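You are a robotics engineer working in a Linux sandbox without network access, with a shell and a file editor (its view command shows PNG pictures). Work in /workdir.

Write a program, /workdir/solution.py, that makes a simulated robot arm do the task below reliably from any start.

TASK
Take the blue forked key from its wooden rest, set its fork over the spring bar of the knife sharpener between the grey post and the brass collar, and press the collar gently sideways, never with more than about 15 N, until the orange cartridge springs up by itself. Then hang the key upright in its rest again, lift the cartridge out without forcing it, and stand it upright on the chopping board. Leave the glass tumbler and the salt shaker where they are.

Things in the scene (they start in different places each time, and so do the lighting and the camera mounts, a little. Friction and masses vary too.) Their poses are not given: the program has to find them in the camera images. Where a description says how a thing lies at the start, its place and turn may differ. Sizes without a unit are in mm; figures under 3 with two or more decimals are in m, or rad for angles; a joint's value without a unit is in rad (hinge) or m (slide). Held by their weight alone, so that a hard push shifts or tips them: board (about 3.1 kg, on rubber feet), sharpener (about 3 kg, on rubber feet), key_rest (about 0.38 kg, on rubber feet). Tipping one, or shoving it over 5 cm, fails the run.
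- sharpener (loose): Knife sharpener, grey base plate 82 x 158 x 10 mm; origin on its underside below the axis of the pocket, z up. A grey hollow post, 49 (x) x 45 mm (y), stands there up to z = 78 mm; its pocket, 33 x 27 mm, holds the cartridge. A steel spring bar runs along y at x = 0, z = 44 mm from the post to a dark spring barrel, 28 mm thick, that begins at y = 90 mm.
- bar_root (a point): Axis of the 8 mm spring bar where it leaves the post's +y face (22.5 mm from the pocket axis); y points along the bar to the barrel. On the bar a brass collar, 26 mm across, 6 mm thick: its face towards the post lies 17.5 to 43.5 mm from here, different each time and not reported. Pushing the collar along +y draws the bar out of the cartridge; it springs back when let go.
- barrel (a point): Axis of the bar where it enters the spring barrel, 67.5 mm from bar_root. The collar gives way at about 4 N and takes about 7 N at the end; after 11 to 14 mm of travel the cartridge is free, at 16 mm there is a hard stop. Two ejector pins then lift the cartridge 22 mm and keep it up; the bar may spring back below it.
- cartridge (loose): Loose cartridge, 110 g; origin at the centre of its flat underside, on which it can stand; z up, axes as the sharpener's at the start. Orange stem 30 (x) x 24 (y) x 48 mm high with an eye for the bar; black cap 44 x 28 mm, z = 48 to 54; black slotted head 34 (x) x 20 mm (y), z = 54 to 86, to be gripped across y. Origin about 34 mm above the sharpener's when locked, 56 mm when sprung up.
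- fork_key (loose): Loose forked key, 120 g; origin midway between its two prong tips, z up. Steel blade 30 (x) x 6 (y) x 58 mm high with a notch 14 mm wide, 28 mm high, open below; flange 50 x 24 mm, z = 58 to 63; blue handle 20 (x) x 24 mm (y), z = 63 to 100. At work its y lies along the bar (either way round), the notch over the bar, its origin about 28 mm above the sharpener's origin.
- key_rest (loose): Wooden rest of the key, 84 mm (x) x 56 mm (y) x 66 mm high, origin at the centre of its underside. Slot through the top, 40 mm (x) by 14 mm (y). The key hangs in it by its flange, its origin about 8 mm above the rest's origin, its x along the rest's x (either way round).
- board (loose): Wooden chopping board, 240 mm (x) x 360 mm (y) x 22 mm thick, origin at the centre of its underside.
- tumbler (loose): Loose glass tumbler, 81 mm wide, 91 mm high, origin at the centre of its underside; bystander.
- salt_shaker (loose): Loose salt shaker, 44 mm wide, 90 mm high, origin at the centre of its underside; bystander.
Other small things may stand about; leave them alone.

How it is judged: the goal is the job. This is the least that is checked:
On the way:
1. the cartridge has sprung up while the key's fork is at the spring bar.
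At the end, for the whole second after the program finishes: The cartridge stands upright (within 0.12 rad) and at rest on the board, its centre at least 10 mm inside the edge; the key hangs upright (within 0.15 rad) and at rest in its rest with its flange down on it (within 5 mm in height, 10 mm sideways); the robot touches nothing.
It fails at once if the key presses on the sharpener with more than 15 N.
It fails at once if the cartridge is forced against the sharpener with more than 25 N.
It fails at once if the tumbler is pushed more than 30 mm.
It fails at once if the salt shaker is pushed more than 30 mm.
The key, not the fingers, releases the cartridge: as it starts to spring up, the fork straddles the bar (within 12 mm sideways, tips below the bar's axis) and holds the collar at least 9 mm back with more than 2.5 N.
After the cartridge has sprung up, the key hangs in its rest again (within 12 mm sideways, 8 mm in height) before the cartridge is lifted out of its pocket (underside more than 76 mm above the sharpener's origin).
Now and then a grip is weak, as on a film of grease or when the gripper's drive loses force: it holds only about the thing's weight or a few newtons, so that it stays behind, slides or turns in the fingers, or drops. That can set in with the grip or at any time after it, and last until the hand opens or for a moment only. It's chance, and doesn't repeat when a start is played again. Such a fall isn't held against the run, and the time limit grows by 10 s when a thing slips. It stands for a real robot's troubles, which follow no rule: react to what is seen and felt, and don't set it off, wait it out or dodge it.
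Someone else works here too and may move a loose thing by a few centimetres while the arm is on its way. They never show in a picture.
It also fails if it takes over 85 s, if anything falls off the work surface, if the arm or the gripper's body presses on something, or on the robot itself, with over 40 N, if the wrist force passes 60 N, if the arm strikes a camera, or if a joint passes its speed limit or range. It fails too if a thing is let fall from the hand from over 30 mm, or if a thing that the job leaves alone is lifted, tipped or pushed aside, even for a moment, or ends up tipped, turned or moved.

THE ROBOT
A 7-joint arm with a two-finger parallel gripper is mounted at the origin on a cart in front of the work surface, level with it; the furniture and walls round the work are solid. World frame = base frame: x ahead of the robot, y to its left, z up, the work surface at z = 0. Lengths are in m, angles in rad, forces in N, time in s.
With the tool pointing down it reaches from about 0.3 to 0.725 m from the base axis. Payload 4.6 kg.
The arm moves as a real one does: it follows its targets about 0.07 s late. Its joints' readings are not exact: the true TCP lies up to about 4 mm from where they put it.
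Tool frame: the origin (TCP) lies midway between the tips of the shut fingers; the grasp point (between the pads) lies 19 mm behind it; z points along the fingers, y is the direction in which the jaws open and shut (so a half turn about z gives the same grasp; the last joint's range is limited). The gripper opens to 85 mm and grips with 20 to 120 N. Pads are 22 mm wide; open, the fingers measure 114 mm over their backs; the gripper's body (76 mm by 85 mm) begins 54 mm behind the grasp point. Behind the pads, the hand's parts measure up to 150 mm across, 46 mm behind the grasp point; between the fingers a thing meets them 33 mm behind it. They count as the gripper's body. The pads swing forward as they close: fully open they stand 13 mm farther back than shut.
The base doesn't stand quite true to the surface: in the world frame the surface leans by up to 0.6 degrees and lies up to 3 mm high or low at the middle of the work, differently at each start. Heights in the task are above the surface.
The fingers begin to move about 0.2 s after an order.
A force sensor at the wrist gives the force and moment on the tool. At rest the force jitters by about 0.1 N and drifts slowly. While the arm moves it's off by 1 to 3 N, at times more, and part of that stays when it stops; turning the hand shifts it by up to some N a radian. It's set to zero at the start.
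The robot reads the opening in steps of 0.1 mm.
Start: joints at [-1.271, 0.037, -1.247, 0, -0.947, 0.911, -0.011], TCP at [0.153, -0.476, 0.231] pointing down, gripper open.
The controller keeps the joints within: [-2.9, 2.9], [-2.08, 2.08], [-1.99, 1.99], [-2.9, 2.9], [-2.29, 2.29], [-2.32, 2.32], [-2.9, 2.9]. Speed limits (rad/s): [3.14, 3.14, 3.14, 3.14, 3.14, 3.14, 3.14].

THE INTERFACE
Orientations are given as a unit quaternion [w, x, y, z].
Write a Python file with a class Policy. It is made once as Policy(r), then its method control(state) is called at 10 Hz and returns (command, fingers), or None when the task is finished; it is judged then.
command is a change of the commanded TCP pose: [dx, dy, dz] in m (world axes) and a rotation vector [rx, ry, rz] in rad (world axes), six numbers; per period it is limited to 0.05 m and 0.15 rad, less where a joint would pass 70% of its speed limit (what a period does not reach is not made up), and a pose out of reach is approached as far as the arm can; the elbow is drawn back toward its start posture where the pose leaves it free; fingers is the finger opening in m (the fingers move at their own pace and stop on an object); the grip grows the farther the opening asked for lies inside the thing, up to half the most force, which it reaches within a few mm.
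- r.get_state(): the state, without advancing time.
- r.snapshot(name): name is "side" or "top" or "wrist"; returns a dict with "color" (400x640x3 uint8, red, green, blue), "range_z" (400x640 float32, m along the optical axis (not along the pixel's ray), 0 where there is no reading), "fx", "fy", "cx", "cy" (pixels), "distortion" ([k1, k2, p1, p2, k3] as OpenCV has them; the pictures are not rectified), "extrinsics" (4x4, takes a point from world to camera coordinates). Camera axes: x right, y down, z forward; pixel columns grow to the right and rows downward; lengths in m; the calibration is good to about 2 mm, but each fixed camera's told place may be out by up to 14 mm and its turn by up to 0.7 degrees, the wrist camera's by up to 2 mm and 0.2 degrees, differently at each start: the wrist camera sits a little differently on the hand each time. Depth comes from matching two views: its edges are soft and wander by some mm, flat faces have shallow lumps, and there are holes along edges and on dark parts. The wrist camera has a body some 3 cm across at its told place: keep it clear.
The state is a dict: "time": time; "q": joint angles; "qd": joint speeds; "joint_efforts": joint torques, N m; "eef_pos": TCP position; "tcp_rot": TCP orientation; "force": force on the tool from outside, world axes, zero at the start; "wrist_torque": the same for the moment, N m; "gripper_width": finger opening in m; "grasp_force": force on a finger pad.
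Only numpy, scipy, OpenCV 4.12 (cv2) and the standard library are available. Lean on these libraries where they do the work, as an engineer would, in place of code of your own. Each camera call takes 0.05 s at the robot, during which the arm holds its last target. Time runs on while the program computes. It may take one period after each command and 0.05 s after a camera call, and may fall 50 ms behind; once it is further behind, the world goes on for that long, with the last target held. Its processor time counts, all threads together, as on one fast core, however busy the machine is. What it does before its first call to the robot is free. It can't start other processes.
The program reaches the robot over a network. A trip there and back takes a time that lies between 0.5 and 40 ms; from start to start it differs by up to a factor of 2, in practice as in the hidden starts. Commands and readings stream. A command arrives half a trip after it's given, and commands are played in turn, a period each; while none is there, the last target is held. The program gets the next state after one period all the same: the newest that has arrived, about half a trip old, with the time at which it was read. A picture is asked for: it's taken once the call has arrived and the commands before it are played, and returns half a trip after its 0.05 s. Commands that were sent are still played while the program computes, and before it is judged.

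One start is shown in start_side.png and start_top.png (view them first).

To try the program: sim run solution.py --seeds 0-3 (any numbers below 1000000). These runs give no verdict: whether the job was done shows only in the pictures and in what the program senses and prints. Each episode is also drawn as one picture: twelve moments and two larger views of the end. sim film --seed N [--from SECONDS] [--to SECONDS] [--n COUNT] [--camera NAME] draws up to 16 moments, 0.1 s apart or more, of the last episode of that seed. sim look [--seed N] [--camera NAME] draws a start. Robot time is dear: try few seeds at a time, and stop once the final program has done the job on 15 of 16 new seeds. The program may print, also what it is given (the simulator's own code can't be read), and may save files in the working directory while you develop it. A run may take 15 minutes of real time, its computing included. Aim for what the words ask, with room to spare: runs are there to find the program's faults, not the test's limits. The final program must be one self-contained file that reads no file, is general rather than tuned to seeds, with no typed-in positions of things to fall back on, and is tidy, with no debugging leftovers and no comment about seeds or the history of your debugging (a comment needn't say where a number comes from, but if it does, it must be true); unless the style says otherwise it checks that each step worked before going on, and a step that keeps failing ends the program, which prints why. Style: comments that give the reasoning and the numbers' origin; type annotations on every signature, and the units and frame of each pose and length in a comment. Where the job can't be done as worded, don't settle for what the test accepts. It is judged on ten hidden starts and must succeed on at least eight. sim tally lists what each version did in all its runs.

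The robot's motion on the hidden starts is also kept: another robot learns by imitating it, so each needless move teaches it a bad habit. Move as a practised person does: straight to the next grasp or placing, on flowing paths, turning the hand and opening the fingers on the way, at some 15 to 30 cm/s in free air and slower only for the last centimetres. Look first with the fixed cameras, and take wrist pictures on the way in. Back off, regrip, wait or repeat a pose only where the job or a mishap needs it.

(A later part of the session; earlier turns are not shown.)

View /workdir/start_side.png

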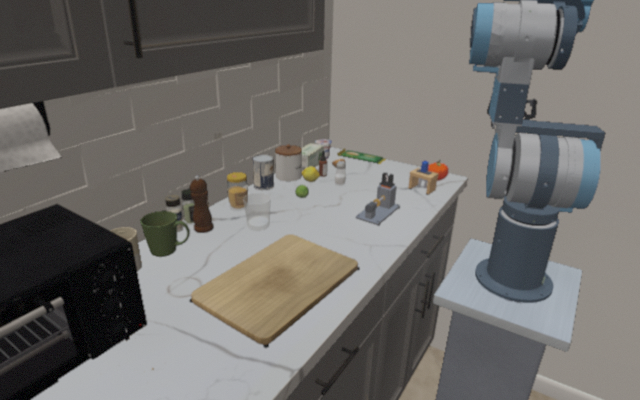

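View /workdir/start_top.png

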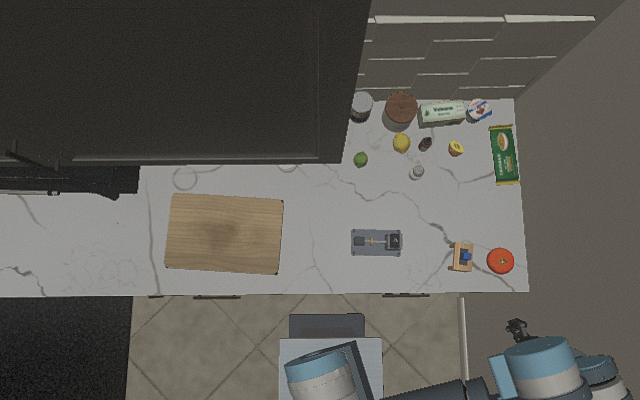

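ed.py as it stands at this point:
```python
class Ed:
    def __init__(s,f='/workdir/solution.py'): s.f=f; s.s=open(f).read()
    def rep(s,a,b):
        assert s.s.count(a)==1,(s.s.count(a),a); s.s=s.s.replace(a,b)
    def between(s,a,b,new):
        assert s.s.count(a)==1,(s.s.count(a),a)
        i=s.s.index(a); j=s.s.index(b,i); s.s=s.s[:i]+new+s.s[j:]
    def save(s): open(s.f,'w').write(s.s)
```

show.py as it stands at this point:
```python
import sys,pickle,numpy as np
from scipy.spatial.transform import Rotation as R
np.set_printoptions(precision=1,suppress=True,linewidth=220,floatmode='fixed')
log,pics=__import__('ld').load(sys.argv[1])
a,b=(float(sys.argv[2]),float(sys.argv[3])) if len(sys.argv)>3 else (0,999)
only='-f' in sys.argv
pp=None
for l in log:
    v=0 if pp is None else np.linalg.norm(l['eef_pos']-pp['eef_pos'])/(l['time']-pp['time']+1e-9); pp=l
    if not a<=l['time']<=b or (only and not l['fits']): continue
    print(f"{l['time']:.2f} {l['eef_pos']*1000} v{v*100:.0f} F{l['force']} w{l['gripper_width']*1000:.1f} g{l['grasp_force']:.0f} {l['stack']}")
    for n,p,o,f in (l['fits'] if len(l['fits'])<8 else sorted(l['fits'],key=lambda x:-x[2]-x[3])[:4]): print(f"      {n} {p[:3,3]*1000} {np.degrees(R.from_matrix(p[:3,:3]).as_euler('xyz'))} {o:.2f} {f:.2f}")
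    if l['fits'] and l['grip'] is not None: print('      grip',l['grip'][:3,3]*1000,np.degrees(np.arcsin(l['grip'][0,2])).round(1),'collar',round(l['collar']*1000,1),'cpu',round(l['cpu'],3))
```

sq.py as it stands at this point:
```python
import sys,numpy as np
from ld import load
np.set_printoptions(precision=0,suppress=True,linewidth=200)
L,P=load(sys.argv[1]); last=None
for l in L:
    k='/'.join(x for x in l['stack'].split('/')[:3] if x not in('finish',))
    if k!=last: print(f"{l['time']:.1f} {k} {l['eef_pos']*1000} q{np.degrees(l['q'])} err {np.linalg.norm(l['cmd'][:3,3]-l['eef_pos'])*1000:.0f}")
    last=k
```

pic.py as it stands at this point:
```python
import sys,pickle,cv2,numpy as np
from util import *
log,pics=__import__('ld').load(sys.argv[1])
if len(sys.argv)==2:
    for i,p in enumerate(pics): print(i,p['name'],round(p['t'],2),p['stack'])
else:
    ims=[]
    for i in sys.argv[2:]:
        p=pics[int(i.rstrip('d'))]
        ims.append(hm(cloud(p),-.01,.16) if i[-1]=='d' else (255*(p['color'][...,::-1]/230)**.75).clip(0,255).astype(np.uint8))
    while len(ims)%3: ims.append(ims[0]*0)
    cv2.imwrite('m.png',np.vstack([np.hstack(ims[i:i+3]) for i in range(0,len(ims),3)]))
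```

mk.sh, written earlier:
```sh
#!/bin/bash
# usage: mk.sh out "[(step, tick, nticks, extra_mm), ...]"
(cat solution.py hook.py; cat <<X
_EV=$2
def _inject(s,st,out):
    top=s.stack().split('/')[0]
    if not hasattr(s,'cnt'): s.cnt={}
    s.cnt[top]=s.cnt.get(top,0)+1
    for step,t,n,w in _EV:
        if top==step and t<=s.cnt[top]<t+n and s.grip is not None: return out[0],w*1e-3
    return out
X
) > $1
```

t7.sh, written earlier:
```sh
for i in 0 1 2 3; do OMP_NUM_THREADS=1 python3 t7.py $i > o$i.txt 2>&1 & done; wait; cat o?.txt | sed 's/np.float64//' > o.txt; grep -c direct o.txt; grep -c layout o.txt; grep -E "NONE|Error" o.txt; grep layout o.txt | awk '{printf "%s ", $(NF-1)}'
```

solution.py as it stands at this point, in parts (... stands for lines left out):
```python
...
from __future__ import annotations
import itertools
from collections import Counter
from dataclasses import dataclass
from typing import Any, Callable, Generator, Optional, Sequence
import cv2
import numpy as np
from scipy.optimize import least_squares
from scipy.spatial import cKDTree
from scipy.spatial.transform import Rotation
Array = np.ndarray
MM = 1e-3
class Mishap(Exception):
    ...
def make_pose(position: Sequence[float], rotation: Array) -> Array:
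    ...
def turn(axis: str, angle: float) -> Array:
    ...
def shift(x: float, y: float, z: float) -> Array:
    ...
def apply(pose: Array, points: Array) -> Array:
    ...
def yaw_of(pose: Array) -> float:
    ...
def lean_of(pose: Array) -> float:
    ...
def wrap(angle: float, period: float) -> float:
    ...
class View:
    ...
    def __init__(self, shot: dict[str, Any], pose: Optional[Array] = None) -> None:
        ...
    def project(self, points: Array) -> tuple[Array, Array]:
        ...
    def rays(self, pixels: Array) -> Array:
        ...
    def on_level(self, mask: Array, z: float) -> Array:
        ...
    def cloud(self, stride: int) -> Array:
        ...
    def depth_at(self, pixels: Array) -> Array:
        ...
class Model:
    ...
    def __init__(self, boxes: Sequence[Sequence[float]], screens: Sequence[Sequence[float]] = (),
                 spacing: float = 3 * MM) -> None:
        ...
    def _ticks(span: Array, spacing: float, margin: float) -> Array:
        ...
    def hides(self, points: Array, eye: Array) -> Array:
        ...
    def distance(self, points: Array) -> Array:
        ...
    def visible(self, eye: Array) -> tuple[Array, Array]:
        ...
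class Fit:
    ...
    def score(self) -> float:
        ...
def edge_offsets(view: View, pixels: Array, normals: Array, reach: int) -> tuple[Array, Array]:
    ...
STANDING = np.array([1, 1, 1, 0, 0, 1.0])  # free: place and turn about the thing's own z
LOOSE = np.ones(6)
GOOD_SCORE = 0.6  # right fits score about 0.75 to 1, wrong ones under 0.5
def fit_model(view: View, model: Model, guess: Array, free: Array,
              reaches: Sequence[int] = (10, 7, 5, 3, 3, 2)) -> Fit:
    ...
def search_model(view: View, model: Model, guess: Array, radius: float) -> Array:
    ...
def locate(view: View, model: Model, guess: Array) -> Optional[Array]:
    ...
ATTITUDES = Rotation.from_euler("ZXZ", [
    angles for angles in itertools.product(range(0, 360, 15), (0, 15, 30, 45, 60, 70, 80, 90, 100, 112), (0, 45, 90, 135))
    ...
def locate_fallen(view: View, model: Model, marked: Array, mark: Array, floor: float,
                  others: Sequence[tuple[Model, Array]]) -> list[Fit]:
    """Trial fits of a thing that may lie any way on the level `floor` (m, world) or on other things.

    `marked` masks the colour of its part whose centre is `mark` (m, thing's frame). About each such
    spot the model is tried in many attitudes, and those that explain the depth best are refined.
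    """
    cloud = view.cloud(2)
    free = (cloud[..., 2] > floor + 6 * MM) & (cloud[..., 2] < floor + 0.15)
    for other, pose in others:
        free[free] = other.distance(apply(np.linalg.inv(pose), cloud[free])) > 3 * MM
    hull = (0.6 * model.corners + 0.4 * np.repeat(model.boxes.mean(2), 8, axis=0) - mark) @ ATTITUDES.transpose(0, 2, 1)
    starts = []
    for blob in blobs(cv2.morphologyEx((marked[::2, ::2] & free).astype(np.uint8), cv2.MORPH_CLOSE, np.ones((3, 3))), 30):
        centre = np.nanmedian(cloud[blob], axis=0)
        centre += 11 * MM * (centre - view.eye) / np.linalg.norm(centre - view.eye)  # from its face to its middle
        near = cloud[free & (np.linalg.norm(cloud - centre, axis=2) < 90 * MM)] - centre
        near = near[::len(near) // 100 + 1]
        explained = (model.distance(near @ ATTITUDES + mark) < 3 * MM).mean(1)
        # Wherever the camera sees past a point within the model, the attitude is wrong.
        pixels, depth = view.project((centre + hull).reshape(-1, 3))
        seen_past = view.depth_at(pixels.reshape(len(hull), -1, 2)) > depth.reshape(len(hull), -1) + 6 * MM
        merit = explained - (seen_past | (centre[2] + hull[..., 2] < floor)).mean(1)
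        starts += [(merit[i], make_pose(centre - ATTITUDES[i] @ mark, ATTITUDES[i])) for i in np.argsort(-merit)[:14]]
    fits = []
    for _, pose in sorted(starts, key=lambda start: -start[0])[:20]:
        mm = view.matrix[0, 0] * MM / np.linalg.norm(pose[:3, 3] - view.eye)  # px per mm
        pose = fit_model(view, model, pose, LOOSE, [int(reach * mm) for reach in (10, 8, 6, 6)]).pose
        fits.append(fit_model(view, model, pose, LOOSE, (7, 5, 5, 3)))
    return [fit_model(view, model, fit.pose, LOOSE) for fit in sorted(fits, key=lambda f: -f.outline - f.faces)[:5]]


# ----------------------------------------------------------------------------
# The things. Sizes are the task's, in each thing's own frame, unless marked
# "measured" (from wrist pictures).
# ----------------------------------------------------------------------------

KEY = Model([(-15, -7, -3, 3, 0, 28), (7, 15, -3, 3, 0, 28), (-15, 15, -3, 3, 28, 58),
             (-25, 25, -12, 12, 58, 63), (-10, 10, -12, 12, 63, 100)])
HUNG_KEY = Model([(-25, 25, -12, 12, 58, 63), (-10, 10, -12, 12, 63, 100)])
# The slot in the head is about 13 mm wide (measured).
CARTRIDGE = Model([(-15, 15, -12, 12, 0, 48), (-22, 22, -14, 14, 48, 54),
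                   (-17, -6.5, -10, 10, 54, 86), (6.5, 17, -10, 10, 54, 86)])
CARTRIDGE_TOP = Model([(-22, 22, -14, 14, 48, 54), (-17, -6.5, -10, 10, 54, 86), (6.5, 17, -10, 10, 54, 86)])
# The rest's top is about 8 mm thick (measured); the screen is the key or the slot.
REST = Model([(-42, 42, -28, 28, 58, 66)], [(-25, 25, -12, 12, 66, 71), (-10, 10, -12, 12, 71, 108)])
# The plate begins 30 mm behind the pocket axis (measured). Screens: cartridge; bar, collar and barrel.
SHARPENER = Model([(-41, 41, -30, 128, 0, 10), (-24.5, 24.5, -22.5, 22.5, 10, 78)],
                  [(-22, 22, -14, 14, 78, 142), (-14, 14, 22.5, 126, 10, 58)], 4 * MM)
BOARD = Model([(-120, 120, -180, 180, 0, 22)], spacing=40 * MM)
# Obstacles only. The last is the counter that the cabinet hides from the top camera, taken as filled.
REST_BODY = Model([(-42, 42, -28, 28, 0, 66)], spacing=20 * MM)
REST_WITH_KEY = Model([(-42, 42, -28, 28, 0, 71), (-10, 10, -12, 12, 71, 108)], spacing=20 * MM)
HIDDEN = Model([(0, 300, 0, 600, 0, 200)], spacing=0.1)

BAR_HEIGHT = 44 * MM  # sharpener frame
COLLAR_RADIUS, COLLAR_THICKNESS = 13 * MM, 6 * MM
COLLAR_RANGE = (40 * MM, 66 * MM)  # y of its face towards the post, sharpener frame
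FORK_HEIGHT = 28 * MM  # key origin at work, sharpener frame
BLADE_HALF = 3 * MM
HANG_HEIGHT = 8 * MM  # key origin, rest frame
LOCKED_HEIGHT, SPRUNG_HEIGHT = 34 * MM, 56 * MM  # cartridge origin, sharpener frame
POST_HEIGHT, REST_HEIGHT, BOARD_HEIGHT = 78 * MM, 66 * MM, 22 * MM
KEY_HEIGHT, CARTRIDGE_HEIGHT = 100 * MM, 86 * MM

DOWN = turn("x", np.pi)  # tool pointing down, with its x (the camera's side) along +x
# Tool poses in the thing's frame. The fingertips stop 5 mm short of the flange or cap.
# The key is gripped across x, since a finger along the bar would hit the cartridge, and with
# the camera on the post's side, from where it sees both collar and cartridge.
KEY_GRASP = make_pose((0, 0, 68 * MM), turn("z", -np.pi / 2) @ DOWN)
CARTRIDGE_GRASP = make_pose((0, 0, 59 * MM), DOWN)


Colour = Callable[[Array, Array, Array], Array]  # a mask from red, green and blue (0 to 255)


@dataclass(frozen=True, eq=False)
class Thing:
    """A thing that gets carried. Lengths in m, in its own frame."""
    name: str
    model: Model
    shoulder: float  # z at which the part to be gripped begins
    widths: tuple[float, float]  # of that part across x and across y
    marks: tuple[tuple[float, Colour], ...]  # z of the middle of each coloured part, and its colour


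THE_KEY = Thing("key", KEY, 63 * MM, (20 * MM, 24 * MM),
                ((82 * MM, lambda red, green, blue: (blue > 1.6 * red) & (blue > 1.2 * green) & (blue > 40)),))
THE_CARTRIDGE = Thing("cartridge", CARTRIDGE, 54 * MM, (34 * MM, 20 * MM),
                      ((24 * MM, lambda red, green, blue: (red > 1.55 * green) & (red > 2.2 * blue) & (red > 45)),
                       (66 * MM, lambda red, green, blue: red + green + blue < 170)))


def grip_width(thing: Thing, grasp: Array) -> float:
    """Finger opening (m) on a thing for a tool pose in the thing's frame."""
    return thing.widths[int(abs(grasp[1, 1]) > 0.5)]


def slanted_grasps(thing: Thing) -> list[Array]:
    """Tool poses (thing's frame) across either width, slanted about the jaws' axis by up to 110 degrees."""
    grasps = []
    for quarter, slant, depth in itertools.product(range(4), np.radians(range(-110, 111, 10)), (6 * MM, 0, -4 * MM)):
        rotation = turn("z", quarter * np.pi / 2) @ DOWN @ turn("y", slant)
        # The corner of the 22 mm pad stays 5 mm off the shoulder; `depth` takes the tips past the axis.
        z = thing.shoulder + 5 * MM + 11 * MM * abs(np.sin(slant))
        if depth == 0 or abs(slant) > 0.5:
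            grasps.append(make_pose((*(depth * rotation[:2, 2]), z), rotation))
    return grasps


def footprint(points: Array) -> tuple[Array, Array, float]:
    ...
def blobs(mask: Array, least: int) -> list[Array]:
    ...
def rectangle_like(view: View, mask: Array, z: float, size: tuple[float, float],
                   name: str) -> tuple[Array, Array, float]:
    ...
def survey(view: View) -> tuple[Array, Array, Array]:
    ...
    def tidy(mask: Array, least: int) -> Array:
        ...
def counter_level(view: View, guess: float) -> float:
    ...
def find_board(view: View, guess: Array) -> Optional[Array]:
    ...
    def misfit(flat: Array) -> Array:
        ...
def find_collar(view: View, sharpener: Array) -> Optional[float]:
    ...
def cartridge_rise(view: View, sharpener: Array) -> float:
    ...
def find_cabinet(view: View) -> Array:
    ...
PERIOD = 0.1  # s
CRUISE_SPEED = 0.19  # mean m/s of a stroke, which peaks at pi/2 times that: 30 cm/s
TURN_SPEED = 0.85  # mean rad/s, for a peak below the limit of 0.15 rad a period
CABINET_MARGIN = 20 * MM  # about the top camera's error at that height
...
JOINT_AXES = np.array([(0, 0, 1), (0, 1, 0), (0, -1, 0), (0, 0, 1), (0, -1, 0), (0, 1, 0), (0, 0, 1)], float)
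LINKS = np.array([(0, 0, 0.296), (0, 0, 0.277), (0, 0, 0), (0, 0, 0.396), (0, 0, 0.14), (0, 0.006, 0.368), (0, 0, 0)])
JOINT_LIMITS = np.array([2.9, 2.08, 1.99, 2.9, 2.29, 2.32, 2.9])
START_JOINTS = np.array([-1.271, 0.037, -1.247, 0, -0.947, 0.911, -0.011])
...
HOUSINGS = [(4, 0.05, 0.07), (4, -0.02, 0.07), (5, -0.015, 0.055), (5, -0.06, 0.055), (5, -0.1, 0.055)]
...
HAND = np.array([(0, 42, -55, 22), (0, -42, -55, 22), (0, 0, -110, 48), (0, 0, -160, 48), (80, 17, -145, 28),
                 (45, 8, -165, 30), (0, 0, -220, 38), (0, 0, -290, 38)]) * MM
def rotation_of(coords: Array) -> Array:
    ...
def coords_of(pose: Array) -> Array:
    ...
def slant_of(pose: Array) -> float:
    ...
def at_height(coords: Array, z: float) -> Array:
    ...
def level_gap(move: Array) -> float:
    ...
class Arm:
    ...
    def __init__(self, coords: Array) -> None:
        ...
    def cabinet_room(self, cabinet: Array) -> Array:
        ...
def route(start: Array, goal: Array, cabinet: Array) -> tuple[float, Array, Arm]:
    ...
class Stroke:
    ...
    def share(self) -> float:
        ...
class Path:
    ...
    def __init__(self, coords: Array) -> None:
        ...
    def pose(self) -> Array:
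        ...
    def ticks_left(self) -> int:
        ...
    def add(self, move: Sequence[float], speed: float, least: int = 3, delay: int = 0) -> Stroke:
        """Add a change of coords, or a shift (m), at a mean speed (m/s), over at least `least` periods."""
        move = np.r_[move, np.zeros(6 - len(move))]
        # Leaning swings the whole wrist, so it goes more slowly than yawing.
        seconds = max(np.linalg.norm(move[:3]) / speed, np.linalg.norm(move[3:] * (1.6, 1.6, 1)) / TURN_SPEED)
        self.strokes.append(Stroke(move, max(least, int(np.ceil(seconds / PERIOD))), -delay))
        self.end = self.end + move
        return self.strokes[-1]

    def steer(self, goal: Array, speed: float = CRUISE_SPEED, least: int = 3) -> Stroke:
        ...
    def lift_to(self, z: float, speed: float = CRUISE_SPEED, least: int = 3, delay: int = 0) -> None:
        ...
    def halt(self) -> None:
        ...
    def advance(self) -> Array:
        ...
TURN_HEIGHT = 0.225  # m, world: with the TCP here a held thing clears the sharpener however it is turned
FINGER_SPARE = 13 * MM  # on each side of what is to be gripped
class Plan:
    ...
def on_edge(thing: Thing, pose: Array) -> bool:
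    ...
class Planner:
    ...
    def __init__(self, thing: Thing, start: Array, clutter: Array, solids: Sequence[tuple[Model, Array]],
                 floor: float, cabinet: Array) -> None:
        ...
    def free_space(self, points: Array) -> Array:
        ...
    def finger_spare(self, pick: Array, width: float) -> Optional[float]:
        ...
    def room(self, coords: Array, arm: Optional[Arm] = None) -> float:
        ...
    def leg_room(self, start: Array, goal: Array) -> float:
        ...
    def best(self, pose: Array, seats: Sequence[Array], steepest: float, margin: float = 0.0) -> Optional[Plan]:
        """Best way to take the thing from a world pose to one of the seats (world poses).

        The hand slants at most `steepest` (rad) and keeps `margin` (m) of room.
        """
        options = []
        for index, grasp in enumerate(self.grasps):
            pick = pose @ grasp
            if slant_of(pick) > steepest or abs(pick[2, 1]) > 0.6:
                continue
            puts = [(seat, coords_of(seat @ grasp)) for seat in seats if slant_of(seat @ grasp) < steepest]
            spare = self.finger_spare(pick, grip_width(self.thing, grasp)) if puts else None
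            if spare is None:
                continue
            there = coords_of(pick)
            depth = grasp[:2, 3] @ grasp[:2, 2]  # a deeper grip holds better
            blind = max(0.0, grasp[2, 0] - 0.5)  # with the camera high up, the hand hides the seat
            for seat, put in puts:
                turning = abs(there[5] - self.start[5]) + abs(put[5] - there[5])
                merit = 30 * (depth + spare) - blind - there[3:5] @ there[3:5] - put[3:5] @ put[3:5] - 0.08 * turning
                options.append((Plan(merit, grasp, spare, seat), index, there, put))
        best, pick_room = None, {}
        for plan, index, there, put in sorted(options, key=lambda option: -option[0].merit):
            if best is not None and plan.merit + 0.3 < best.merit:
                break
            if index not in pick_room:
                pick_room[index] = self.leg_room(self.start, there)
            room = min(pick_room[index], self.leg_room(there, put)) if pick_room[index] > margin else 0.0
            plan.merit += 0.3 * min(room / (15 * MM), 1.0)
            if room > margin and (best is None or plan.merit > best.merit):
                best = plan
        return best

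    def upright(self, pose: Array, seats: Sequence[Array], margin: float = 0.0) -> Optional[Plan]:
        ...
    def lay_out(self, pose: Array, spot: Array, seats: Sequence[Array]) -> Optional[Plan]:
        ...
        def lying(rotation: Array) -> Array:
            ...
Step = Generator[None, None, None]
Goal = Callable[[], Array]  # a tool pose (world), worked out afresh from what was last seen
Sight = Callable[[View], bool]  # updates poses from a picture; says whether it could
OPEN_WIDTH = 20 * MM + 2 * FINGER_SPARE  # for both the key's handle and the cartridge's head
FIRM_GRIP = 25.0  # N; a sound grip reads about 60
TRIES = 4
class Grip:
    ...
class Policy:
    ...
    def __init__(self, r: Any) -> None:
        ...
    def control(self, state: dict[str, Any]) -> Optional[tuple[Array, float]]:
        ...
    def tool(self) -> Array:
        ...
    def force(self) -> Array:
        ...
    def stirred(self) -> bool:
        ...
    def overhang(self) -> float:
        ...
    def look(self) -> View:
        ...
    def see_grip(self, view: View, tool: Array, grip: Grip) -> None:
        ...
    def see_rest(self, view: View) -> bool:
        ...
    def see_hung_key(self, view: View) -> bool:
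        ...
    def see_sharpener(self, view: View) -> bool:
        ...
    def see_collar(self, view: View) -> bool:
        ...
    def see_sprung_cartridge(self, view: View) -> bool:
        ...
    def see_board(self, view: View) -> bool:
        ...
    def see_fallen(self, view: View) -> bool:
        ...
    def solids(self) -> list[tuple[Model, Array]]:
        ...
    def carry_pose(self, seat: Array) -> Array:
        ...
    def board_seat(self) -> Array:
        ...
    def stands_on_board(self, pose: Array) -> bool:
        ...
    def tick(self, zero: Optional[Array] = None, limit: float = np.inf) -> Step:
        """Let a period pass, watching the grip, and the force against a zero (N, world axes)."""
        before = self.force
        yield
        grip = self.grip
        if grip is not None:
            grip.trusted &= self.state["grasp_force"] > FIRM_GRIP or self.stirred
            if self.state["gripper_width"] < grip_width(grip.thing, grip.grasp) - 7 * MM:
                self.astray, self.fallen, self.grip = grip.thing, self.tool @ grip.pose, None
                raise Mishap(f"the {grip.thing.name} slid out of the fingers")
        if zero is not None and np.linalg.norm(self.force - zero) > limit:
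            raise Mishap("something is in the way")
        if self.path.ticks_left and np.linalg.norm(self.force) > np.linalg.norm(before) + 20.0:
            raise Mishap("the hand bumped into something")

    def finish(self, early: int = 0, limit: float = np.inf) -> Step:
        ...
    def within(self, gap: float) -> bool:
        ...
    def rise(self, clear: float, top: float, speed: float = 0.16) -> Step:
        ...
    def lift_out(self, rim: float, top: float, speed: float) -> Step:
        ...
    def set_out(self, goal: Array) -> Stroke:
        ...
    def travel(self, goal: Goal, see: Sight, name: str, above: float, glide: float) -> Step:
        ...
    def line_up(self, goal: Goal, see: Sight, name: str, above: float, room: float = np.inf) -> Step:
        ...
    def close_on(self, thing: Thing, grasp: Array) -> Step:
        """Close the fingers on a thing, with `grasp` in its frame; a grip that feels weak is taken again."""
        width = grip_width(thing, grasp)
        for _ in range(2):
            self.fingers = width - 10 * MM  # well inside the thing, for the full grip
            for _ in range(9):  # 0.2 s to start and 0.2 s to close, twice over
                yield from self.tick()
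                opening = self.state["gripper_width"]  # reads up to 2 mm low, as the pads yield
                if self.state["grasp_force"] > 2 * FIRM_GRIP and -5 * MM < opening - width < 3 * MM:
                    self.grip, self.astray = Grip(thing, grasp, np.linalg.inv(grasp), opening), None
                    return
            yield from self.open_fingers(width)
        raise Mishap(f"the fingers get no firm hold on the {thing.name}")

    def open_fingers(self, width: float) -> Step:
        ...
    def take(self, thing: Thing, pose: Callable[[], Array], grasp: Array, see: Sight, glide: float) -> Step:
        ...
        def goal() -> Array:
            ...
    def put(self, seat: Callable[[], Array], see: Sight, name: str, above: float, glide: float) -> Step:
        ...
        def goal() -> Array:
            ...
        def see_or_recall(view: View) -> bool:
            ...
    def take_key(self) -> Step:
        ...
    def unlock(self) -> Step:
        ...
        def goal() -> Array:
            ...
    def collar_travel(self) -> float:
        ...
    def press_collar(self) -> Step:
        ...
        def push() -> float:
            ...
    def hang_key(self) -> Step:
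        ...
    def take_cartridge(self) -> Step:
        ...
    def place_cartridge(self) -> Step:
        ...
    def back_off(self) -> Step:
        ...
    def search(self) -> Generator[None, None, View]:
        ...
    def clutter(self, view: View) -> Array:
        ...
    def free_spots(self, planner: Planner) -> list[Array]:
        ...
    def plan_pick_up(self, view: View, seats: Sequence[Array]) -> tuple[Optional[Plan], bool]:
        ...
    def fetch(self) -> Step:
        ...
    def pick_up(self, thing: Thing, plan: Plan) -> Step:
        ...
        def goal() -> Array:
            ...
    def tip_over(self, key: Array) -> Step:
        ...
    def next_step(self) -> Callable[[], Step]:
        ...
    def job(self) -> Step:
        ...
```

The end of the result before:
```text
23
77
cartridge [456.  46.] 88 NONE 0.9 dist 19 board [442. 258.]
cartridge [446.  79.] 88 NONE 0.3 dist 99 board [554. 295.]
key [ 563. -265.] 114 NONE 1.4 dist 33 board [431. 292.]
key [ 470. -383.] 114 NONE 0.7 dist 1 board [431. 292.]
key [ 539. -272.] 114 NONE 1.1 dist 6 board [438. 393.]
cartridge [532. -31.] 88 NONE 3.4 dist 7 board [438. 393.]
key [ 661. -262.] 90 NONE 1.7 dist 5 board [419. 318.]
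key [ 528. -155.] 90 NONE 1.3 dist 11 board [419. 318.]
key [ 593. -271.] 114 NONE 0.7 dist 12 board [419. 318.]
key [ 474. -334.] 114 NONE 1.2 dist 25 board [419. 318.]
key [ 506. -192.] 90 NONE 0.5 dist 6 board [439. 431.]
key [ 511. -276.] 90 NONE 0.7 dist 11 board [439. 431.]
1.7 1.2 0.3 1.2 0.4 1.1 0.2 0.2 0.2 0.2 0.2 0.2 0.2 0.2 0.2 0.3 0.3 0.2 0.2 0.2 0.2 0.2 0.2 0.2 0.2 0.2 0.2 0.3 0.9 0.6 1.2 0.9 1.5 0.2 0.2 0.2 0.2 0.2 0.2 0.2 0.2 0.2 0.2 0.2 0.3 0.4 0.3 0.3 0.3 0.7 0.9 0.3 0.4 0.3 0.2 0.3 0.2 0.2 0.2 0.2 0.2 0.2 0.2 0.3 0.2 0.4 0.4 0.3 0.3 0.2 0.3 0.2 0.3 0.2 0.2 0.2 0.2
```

```bash
cd /workdir; python3 - <<'E'
from ed import Ed
e=Ed()
e.rep('''    marks: tuple[''','''    low_widths: tuple[float, float]  # likewise of the part below, by which it may be moved when lying
    marks: tuple[''')
e.rep("(20 * MM, 24 * MM),\n","(20 * MM, 24 * MM), (30 * MM, 6 * MM),\n")
e.rep("(34 * MM, 20 * MM),\n","(34 * MM, 20 * MM), (30 * MM, 24 * MM),\n")
e.rep("    return thing.widths[int(","    return (thing.widths if grasp[2, 3] > thing.shoulder else thing.low_widths)[int(")
e.rep('''            grasps.append(make_pose((*(depth * rotation[:2, 2]), z), rotation))
''','''            heights = (z, 14 * MM, 32 * MM) if abs(slant) > 1.2 else (z,)
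            grasps += [make_pose((*(depth * rotation[:2, 2]), height), rotation) for height in heights]
''')
e.rep("merit = 30 * (depth + spare) - blind -","merit = 30 * (depth + spare) - blind - 0.3 * (grasp[2, 3] < self.thing.shoulder) -")
e.rep("self.fingers = width - 10 * MM","self.fingers = max(width - 10 * MM, 0.0)")
e.rep("< grip_width(grip.thing, grip.grasp) - 7 * MM","< max(grip_width(grip.thing, grip.grasp) - 7 * MM, 2 * MM)")
e.save()
E
bash t7.sh | head -12; rm -f data/run_2199771* 
./mk.sh dev.py "[('place_cartridge',9,3,21.5)]"; sim run dev.py --seeds 8,10;  ./mk.sh dev2.py "[('unlock',6,3,21.5)]"; sim run dev2.py --seeds 11,12
```

```text
23
88
cartridge [456.  46.] 88 NONE 1.5 dist 19 board [442. 258.]
1.4 1.7 0.4 1.4 0.4 1.1 0.2 0.2 0.2 0.2 0.2 0.2 0.2 0.2 0.3 0.3 0.2 0.2 0.2 0.2 0.2 0.2 0.2 0.2 0.2 0.2 0.2 0.2 0.2 0.2 0.2 0.9 0.7 1.6 1.1 1.4 0.2 0.2 0.2 0.2 0.1 0.2 0.3 0.2 0.2 0.2 0.2 0.2 0.3 0.4 0.4 0.3 0.4 0.4 1.0 0.3 0.8 0.9 0.7 0.6 0.2 0.4 0.2 0.2 0.2 0.2 0.2 0.2 0.2 0.2 0.2 0.2 0.2 0.3 0.3 0.3 0.4 0.3 0.2 0.2 0.2 0.4 0.3 0.3 0.2 0.2 0.1 0.2 seed 8: ran (22.42 s, 0.38 s of it while the program computed)
  peaks (forces smoothed over 0.04 s; joint_speed as a share of its limit): {'wrist_N': 11.85, 'joint_speed': 0.34}
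  printed:
    data/run_2208364_2564.pk
    19.1 s, place_cartridge: the cartridge cannot be made out in the hand
    19.2 s, back_off: the cartridge slid out of the fingers
    Traceback (most recent call last):
      File "/workdir/dev.py", line 1527, in control
        try: out=super().control(st)
                 ~~~~~~~~~~~~~~~^^^^
      File "/workdir/dev.py", line 931, in control
        return self.path.advance(), self.fingers
               ~~~~~~~~~~~~~~~~~^^
      File "/workdir/dev.py", line 748, in advance
        before, self.now = self.now, self.end - sum((1 - s.share) * s.move for s in self.strokes)
                                                ~~~^^^^^^^^^^^^^^^^^^^^^^^^^^^^^^^^^^^^^^^^^^^^^^
      File "/workdir/dev.py", line 748, in <genexpr>
        before, self.now = self.now, self.end - sum((1 - s.share) * s.move for s in self.strokes)
                                                         ^^^^^^^
      File "/workdir/dev.py", line 700, in share
        return 0.5 - 0.5 * np.cos(np.pi * np.clip(self.done / self.ticks, 0, 1))
                                                  ~~~~~~~~~~^~~~~~~~~~~~
    ZeroDivisionError: division by zero
    
    placed False squint -2.6 collar 55.2 room 54 pics 20
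    {'take_key': (2.7, 13.0), 'unlock': (5.6, 10.1), 'hang_key': (4.3, 8.3), 'take_cartridge': (3.5, 8.5), 'place_cartridge': (1.3, 3.0), 'back_off': (0.8, 1.7), 'fetch': (0.7, 2.0)}
    WEAK (18.7, 0) (19.1, 0) 3
seed 10: ran (19.36 s, 0.35 s of it while the program computed)
  peaks (forces smoothed over 0.04 s; joint_speed as a share of its limit): {'wrist_N': 12.92, 'joint_speed': 0.35}
  printed:
    data/run_2208366_2565.pk
    16.2 s, place_cartridge: the cartridge slid out of the fingers
    Traceback (most recent call last):
      File "/workdir/dev.py", line 1527, in control
        try: out=super().control(st)
                 ~~~~~~~~~~~~~~~^^^^
      File "/workdir/dev.py", line 931, in control
        return self.path.advance(), self.fingers
               ~~~~~~~~~~~~~~~~~^^
      File "/workdir/dev.py", line 748, in advance
        before, self.now = self.now, self.end - sum((1 - s.share) * s.move for s in self.strokes)
                                                ~~~^^^^^^^^^^^^^^^^^^^^^^^^^^^^^^^^^^^^^^^^^^^^^^
      File "/workdir/dev.py", line 748, in <genexpr>
        before, self.now = self.now, self.end - sum((1 - s.share) * s.move for s in self.strokes)
                                                         ^^^^^^^
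      File "/workdir/dev.py", line 700, in share
        return 0.5 - 0.5 * np.cos(np.pi * np.clip(self.done / self.ticks, 0, 1))
                                                  ~~~~~~~~~~^~~~~~~~~~~~
    ZeroDivisionError: division by zero
    
    placed False squint -3.2 collar 48.5 room 91 pics 19
    {'take_key': (2.8, 12.6), 'unlock': (4.5, 7.0), 'hang_key': (3.1, 10.7), 'take_cartridge': (2.8, 3.5), 'place_cartridge': (1.4, 5.3), 'back_off': (0.7, 4.5), 'fetch': (0.7, 2.4)}
    WEAK (15.8, 0) (16.1, 0) 3
seed 8 drawn, picture: /workdir/pics/film_23_8.png
seed 10 drawn, picture: /workdir/pics/film_23_10.png
2 run
seed 11: ran (21.93 s, 0.82 s of it while the program computed)
  peaks (forces smoothed over 0.04 s; joint_speed as a share of its limit): {'wrist_N': 10.37, 'joint_speed': 0.41}
  printed:
    data/run_2208989_2605.pk
    4.1 s, unlock: the key cannot be made out in the hand
    4.6 s, back_off: the key slid out of the fingers
    Traceback (most recent call last):
      File "/workdir/dev2.py", line 1527, in control
        try: out=super().control(st)
                 ~~~~~~~~~~~~~~~^^^^
      File "/workdir/dev2.py", line 931, in control
        return self.path.advance(), self.fingers
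               ~~~~~~~~~~~~~~~~~^^
      File "/workdir/dev2.py", line 748, in advance
        before, self.now = self.now, self.end - sum((1 - s.share) * s.move for s in self.strokes)
                                                ~~~^^^^^^^^^^^^^^^^^^^^^^^^^^^^^^^^^^^^^^^^^^^^^^
      File "/workdir/dev2.py", line 748, in <genexpr>
        before, self.now = self.now, self.end - sum((1 - s.share) * s.move for s in self.strokes)
                                                         ^^^^^^^
      File "/workdir/dev2.py", line 700, in share
        return 0.5 - 0.5 * np.cos(np.pi * np.clip(self.done / self.ticks, 0, 1))
                                                  ~~~~~~~~~~^~~~~~~~~~~~
    ZeroDivisionError: division by zero
    
    placed False squint -1.7 collar 40.0 room 120 pics 15
    {'take_key': (2.7, 9.4), 'unlock': (0.8, 3.3), 'back_off': (1.0, 3.4), 'fetch': (13.9, 10.8)}
    WEAK (4.1, 0) (4.5, 0) 3
seed 12: ran (16.54 s, 0.6 s of it while the program computed)
  peaks (forces smoothed over 0.04 s; joint_speed as a share of its limit): {'wrist_N': 10.66, 'joint_speed': 0.51}
  printed:
    data/run_2208983_2606.pk
    4.5 s, unlock: the key slid out of the fingers
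    12.8 s, fetch: the fingers get no firm hold on the key
    Traceback (most recent call last):
      File "/workdir/dev2.py", line 1527, in control
        try: out=super().control(st)
                 ~~~~~~~~~~~~~~~^^^^
      File "/workdir/dev2.py", line 931, in control
        return self.path.advance(), self.fingers
               ~~~~~~~~~~~~~~~~~^^
      File "/workdir/dev2.py", line 748, in advance
        before, self.now = self.now, self.end - sum((1 - s.share) * s.move for s in self.strokes)
                                                ~~~^^^^^^^^^^^^^^^^^^^^^^^^^^^^^^^^^^^^^^^^^^^^^^
      File "/workdir/dev2.py", line 748, in <genexpr>
        before, self.now = self.now, self.end - sum((1 - s.share) * s.move for s in self.strokes)
                                                         ^^^^^^^
      File "/workdir/dev2.py", line 700, in share
        return 0.5 - 0.5 * np.cos(np.pi * np.clip(self.done / self.ticks, 0, 1))
                                                  ~~~~~~~~~~^~~~~~~~~~~~
    ZeroDivisionError: division by zero
    
    placed False squint -2.5 collar 47.7 room 79 pics 11
    {'take_key': (2.8, 11.6), 'unlock': (1.1, 4.3), 'back_off': (2.0, 3.5), 'fetch': (7.7, 3.4)}
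    WEAK (4.2, 0) (4.4, 0) 3
seed 11 drawn, picture: /workdir/pics/film_25_11.png
seed 12 drawn, picture: /workdir/pics/film_25_12.png
2 run
```

```bash
cd /workdir; sed -i 's/Stroke(move, max(least, int/Stroke(move, max(least, 1, int/' solution.py; python3 show.py 2208983 5.4 13 | cut -c1-120; python3 sq.py 2208989 | tail -15; python3 pic.py 2208983 | tail -7; python3 pic.py 2208983 6 7 8 9 10 13; cp m.png m2.png;  python3 pic.py 2208989 7 8 9 10 12 14
```

View /workdir/m2.png

View /workdir/m.png

```text
5.42 [ 544.3 -160.0  202.3] v10 F[-0.9  1.6 -2.0] w46.0 g0 fetch/search/finish
5.52 [ 544.3 -160.6  218.2] v16 F[0.0 1.2 1.3] w46.0 g0 fetch/pick_up/travel
      KEY [ 527.4 -160.1   15.8] [  91.4    2.7 -119.1] 0.93 0.97
      KEY [ 527.7 -159.9   16.0] [  91.7    2.5 -118.9] 0.93 0.97
      KEY [ 527.4 -160.3   16.0] [  91.6    2.3 -119.3] 0.92 0.98
      KEY [ 527.4 -160.0   15.8] [  91.4    2.7 -119.1] 0.93 0.97
6.05 [ 543.2 -160.7  225.1] v1 F[ 0.1  1.0 -0.1] w46.0 g0 fetch/pick_up/travel
6.15 [ 542.2 -160.4  224.7] v1 F[-0.3  0.0  0.3] w46.0 g0 fetch/pick_up/travel
6.25 [ 541.1 -160.0  224.8] v1 F[-0.7  1.1  0.2] w55.0 g0 fetch/pick_up/travel
6.35 [ 539.2 -159.4  224.8] v2 F[ 0.5  0.3 -0.2] w56.0 g0 fetch/pick_up/travel
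6.45 [ 536.7 -158.4  224.9] v3 F[ 0.6  0.1 -1.2] w56.0 g0 fetch/pick_up/travel
6.55 [ 533.7 -157.3  224.9] v3 F[-1.5  0.8 -0.7] w56.0 g0 fetch/pick_up/travel
6.65 [ 530.2 -156.1  224.9] v4 F[-0.1 -1.1  1.1] w56.0 g0 fetch/pick_up/travel
6.75 [ 526.4 -154.7  225.0] v4 F[0.4 0.4 1.7] w56.0 g0 fetch/pick_up/travel
6.85 [ 522.4 -153.2  225.0] v4 F[0.3 0.9 0.5] w56.0 g0 fetch/pick_up/travel
6.95 [ 518.3 -151.8  225.0] v4 F[ 1.0  1.3 -0.4] w56.0 g0 fetch/pick_up/travel
      KEY [ 528.1 -159.6   16.4] [-92.0  -0.4  61.4] 0.92 0.97
7.12 [ 514.1 -150.2  225.0] v3 F[ 0.1 -0.3  0.3] w56.0 g0 fetch/pick_up/line_up
7.22 [ 510.9 -148.8  224.9] v3 F[-0.7 -0.6  0.1] w56.0 g0 fetch/pick_up/line_up
7.33 [ 507.4 -147.5  225.0] v4 F[ 0.5 -1.8  0.1] w56.0 g0 fetch/pick_up/line_up
7.42 [ 504.7 -146.4  225.0] v3 F[ 1.2 -1.7  1.6] w56.0 g0 fetch/pick_up/line_up/finish
7.53 [ 502.4 -145.6  224.7] v2 F[ 0.9 -0.7  0.2] w56.0 g0 fetch/pick_up/line_up/finish
7.62 [ 500.9 -145.0  222.2] v3 F[ 0.3 -0.4  1.9] w56.0 g0 fetch/pick_up/line_up/finish
7.72 [ 500.0 -144.6  215.7] v6 F[ 0.5 -0.7  0.9] w56.0 g0 fetch/pick_up/line_up/finish
7.83 [ 499.2 -144.3  205.3] v10 F[ 0.6 -0.1  0.8] w56.0 g0 fetch/pick_up/line_up/finish
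7.92 [ 499.5 -144.3  192.2] v13 F[ 0.6 -0.6  1.3] w56.0 g0 fetch/pick_up/line_up/finish
8.03 [ 499.6 -144.3  177.0] v15 F[ 0.8 -1.2 -0.6] w56.0 g0 fetch/pick_up/line_up/finish
8.12 [ 499.6 -144.2  160.1] v17 F[-0.6 -0.8 -0.8] w56.0 g0 fetch/pick_up/line_up/finish
8.22 [ 499.6 -144.1  142.2] v18 F[ 0.7  0.6 -1.2] w56.0 g0 fetch/pick_up/line_up/finish
8.32 [ 499.6 -144.0  124.4] v18 F[ 0.6 -1.5 -0.5] w56.0 g0 fetch/pick_up/line_up/finish
8.43 [ 499.6 -144.1  107.6] v17 F[ 0.3 -1.0  0.7] w56.0 g0 fetch/pick_up/line_up/finish
8.53 [ 499.7 -144.2   92.7] v15 F[ 0.1 -0.9 -0.2] w56.0 g0 fetch/pick_up/line_up/finish
8.62 [ 499.8 -144.2   80.5] v12 F[-0.4 -0.8 -0.3] w56.0 g0 fetch/pick_up/finish
      KEY [ 528.1 -158.3   16.1] [-91.9  -1.1  61.1] 0.93 0.99
8.80 [ 499.8 -144.3   70.8] v6 F[ 0.5 -0.5  1.0] w56.0 g0 fetch/pick_up/finish
8.90 [ 500.2 -144.6   63.8] v7 F[-0.1 -1.7  0.6] w56.0 g0 fetch/pick_up/finish
9.00 [ 500.0 -143.4   55.7] v8 F[ 0.8 -0.9  0.0] w56.0 g0 fetch/pick_up/finish
9.10 [ 500.0 -142.8   47.4] v8 F[ 1.0 -1.1  0.4] w56.0 g0 fetch/pick_up/finish
9.20 [ 500.0 -142.9   38.6] v9 F[ 0.2 -1.6 -0.1] w56.0 g0 fetch/pick_up/finish
9.30 [ 499.9 -142.7   30.8] v8 F[ 0.5 -0.4 -0.8] w56.0 g0 fetch/pick_up/finish
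9.40 [ 499.9 -142.7   25.8] v5 F[ 0.3 -0.7 -0.3] w56.0 g0 fetch/pick_up
9.50 [ 499.9 -142.9   24.0] v2 F[ 0.6 -0.6  0.4] w56.0 g0 fetch/pick_up
9.60 [ 500.0 -143.0   23.5] v1 F[ 0.5 -0.9  0.2] w56.0 g0 fetch/pick_up
9.70 [ 500.1 -143.0   22.9] v1 F[ 0.7 -1.0 -0.2] w56.0 g0 fetch/pick_up
9.80 [ 500.0 -143.1   22.1] v1 F[ 0.5 -1.0 -0.1] w56.0 g0 fetch/pick_up
9.90 [ 500.0 -143.1   21.4] v1 F[ 0.2 -1.0  0.1] w56.0 g0 fetch/pick_up
10.00 [ 500.0 -143.1   20.6] v1 F[ 0.4 -0.9  0.3] w56.0 g0 fetch/pick_up
10.10 [ 500.0 -143.1   19.9] v1 F[ 0.4 -0.7 -0.1] w56.0 g0 fetch/pick_up
10.20 [ 500.0 -143.1   19.2] v1 F[ 0.4 -1.0 -0.1] w56.0 g0 fetch/pick_up/close_on
10.30 [ 499.9 -143.1   18.6] v1 F[ 0.6 -0.8 -0.3] w56.0 g0 fetch/pick_up/close_on
10.40 [ 499.9 -143.1   18.6] v0 F[ 0.6 -1.0  0.3] w56.0 g0 fetch/pick_up/close_on
10.50 [ 499.9 -143.1   18.6] v0 F[ 0.6 -0.6 -0.0] w46.5 g0 fetch/pick_up/close_on
10.60 [ 500.0 -143.1   18.6] v0 F[ 0.4 -0.7 -0.0] w31.5 g0 fetch/pick_up/close_on
10.70 [ 500.0 -143.1   18.6] v0 F[ 0.6 -0.5  0.2] w20.2 g0 fetch/pick_up/close_on
10.80 [ 500.0 -143.1   18.6] v0 F[ 0.7 -0.7  0.2] w20.0 g0 fetch/pick_up/close_on
10.90 [ 500.0 -143.1   18.6] v0 F[ 0.4 -0.9 -0.0] w20.0 g0 fetch/pick_up/close_on
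11.00 [ 500.0 -143.1   18.6] v0 F[ 0.8 -0.8  0.2] w20.0 g0 fetch/pick_up/close_on
11.10 [ 500.0 -143.1   18.6] v0 F[ 0.3 -0.8 -0.1] w20.0 g0 fetch/pick_up/close_on/open_fingers
11.20 [ 500.0 -143.1   18.6] v0 F[ 0.6 -0.9 -0.1] w20.0 g0 fetch/pick_up/close_on/open_fingers
11.30 [ 500.0 -143.1   18.6] v0 F[ 0.4 -0.7 -0.1] w20.0 g0 fetch/pick_up/close_on/open_fingers
11.40 [ 500.1 -143.1   18.6] v0 F[ 0.2 -0.5  0.3] w29.5 g0 fetch/pick_up/close_on/open_fingers
11.50 [ 500.1 -143.1   18.5] v0 F[ 0.4 -0.6  0.2] w44.5 g0 fetch/pick_up/close_on
11.60 [ 500.0 -143.1   18.5] v0 F[ 0.5 -0.8  0.5] w55.8 g0 fetch/pick_up/close_on
11.70 [ 500.0 -143.1   18.5] v0 F[ 0.4 -0.6 -0.1] w56.0 g0 fetch/pick_up/close_on
11.80 [ 500.0 -143.1   18.5] v0 F[ 0.3 -0.6 -0.2] w46.5 g0 fetch/pick_up/close_on
11.90 [ 499.9 -143.1   18.5] v0 F[ 0.7 -0.7 -0.1] w31.5 g0 fetch/pick_up/close_on
12.00 [ 499.9 -143.1   18.6] v0 F[ 0.5 -0.9  0.1] w20.2 g0 fetch/pick_up/close_on
12.10 [ 500.0 -143.1   18.6] v0 F[ 0.4 -1.1  0.2] w20.0 g0 fetch/pick_up/close_on
12.20 [ 500.0 -143.1   18.6] v0 F[ 0.6 -0.5 -0.1] w20.0 g0 fetch/pick_up/close_on
12.30 [ 500.0 -143.1   18.6] v0 F[ 0.5 -0.6 -0.2] w20.0 g0 fetch/pick_up/close_on
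12.40 [ 499.9 -143.1   18.6] v0 F[ 0.4 -0.5  0.0] w20.0 g0 fetch/pick_up/close_on/open_fingers
12.50 [ 499.9 -143.1   18.6] v0 F[ 0.3 -0.7  0.0] w20.0 g0 fetch/pick_up/close_on/open_fingers
12.60 [ 499.9 -143.1   18.6] v0 F[ 0.3 -0.7  0.1] w20.0 g0 fetch/pick_up/close_on/open_fingers
12.70 [ 499.9 -143.1   18.6] v0 F[ 0.4 -0.9  0.1] w29.5 g0 fetch/pick_up/close_on/open_fingers
12.80 [ 499.9 -143.1   18.6] v0 F[ 0.3 -0.9 -0.0] w44.5 g0 back_off/finish
12.90 [ 499.8 -143.1   18.9] v0 F[ 0.4 -0.5  0.2] w55.8 g0 back_off/finish
13.00 [ 499.6 -143.1   21.5] v3 F[ 0.8 -0.7 -1.2] w56.0 g0 back_off/finish
4.6 back_off/open_fingers [ 490. -295.  224.] q[-32.  15. -60.   0. -48.  57.  70.] err 4
4.9 back_off [ 490. -295.  228.] q[-32.  15. -59.   0. -48.  58.  70.] err 1
5.3 fetch/search [ 490. -295.  228.] q[-32.  15. -59.   0. -48.  58.  70.] err 1
5.6 fetch/pick_up/travel [ 490. -296.  226.] q[-32.  15. -59.   0. -48.  58.  70.] err 2
7.0 fetch/pick_up/line_up [ 512. -276.  225.] q[-32.  14. -61.   4. -47.  56.  92.] err 16
8.7 fetch/pick_up [ 538. -255.   57.] q[-32.  17. -79.   7. -43.  38. 118.] err 14
10.3 fetch/pick_up/close_on [ 539. -255.    0.] q[-32.  18. -84.   8. -40.  32. 115.] err 1
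10.8 fetch/pick_up/lift_out [ 540. -255.   -0.] q[-32.  18. -84.   8. -40.  32. 115.] err 2
11.2 fetch/pick_up [ 540. -255.   18.] q[-32.  17. -83.   8. -41.  33. 116.] err 16
12.3 fetch/put/travel [ 539. -256.  192.] q[-32.  12. -68.   8. -47.  48. 118.] err 23
15.4 fetch/put/line_up [ 471. -302.  225.] q[-28.  15. -60.  -7. -48.  58. -39.] err 4
17.1 fetch/put [ 459. -309.   32.] q[-27.  19. -78.  -9. -44.  41. -64.] err 13
17.9 fetch/put/open_fingers [ 459. -310.    1.] q[-27.  21. -80.  -9. -43.  39. -63.] err 0
18.2 fetch/search [ 460. -310.    1.] q[-27.  21. -80.  -9. -43.  39. -63.] err 1
20.2 fetch/pick_up/travel [ 517. -265.  226.] q[-27.  17. -57.  -1. -47.  59. -65.] err 6
7 wrist 6.95 
8 wrist 8.62 
9 wrist 14.7 
10 wrist 14.7 
11 top 14.7 fetch/pick_up/travel
12 side 14.7 fetch/pick_up/travel
13 wrist 14.7 fetch/pick_up/travel
```

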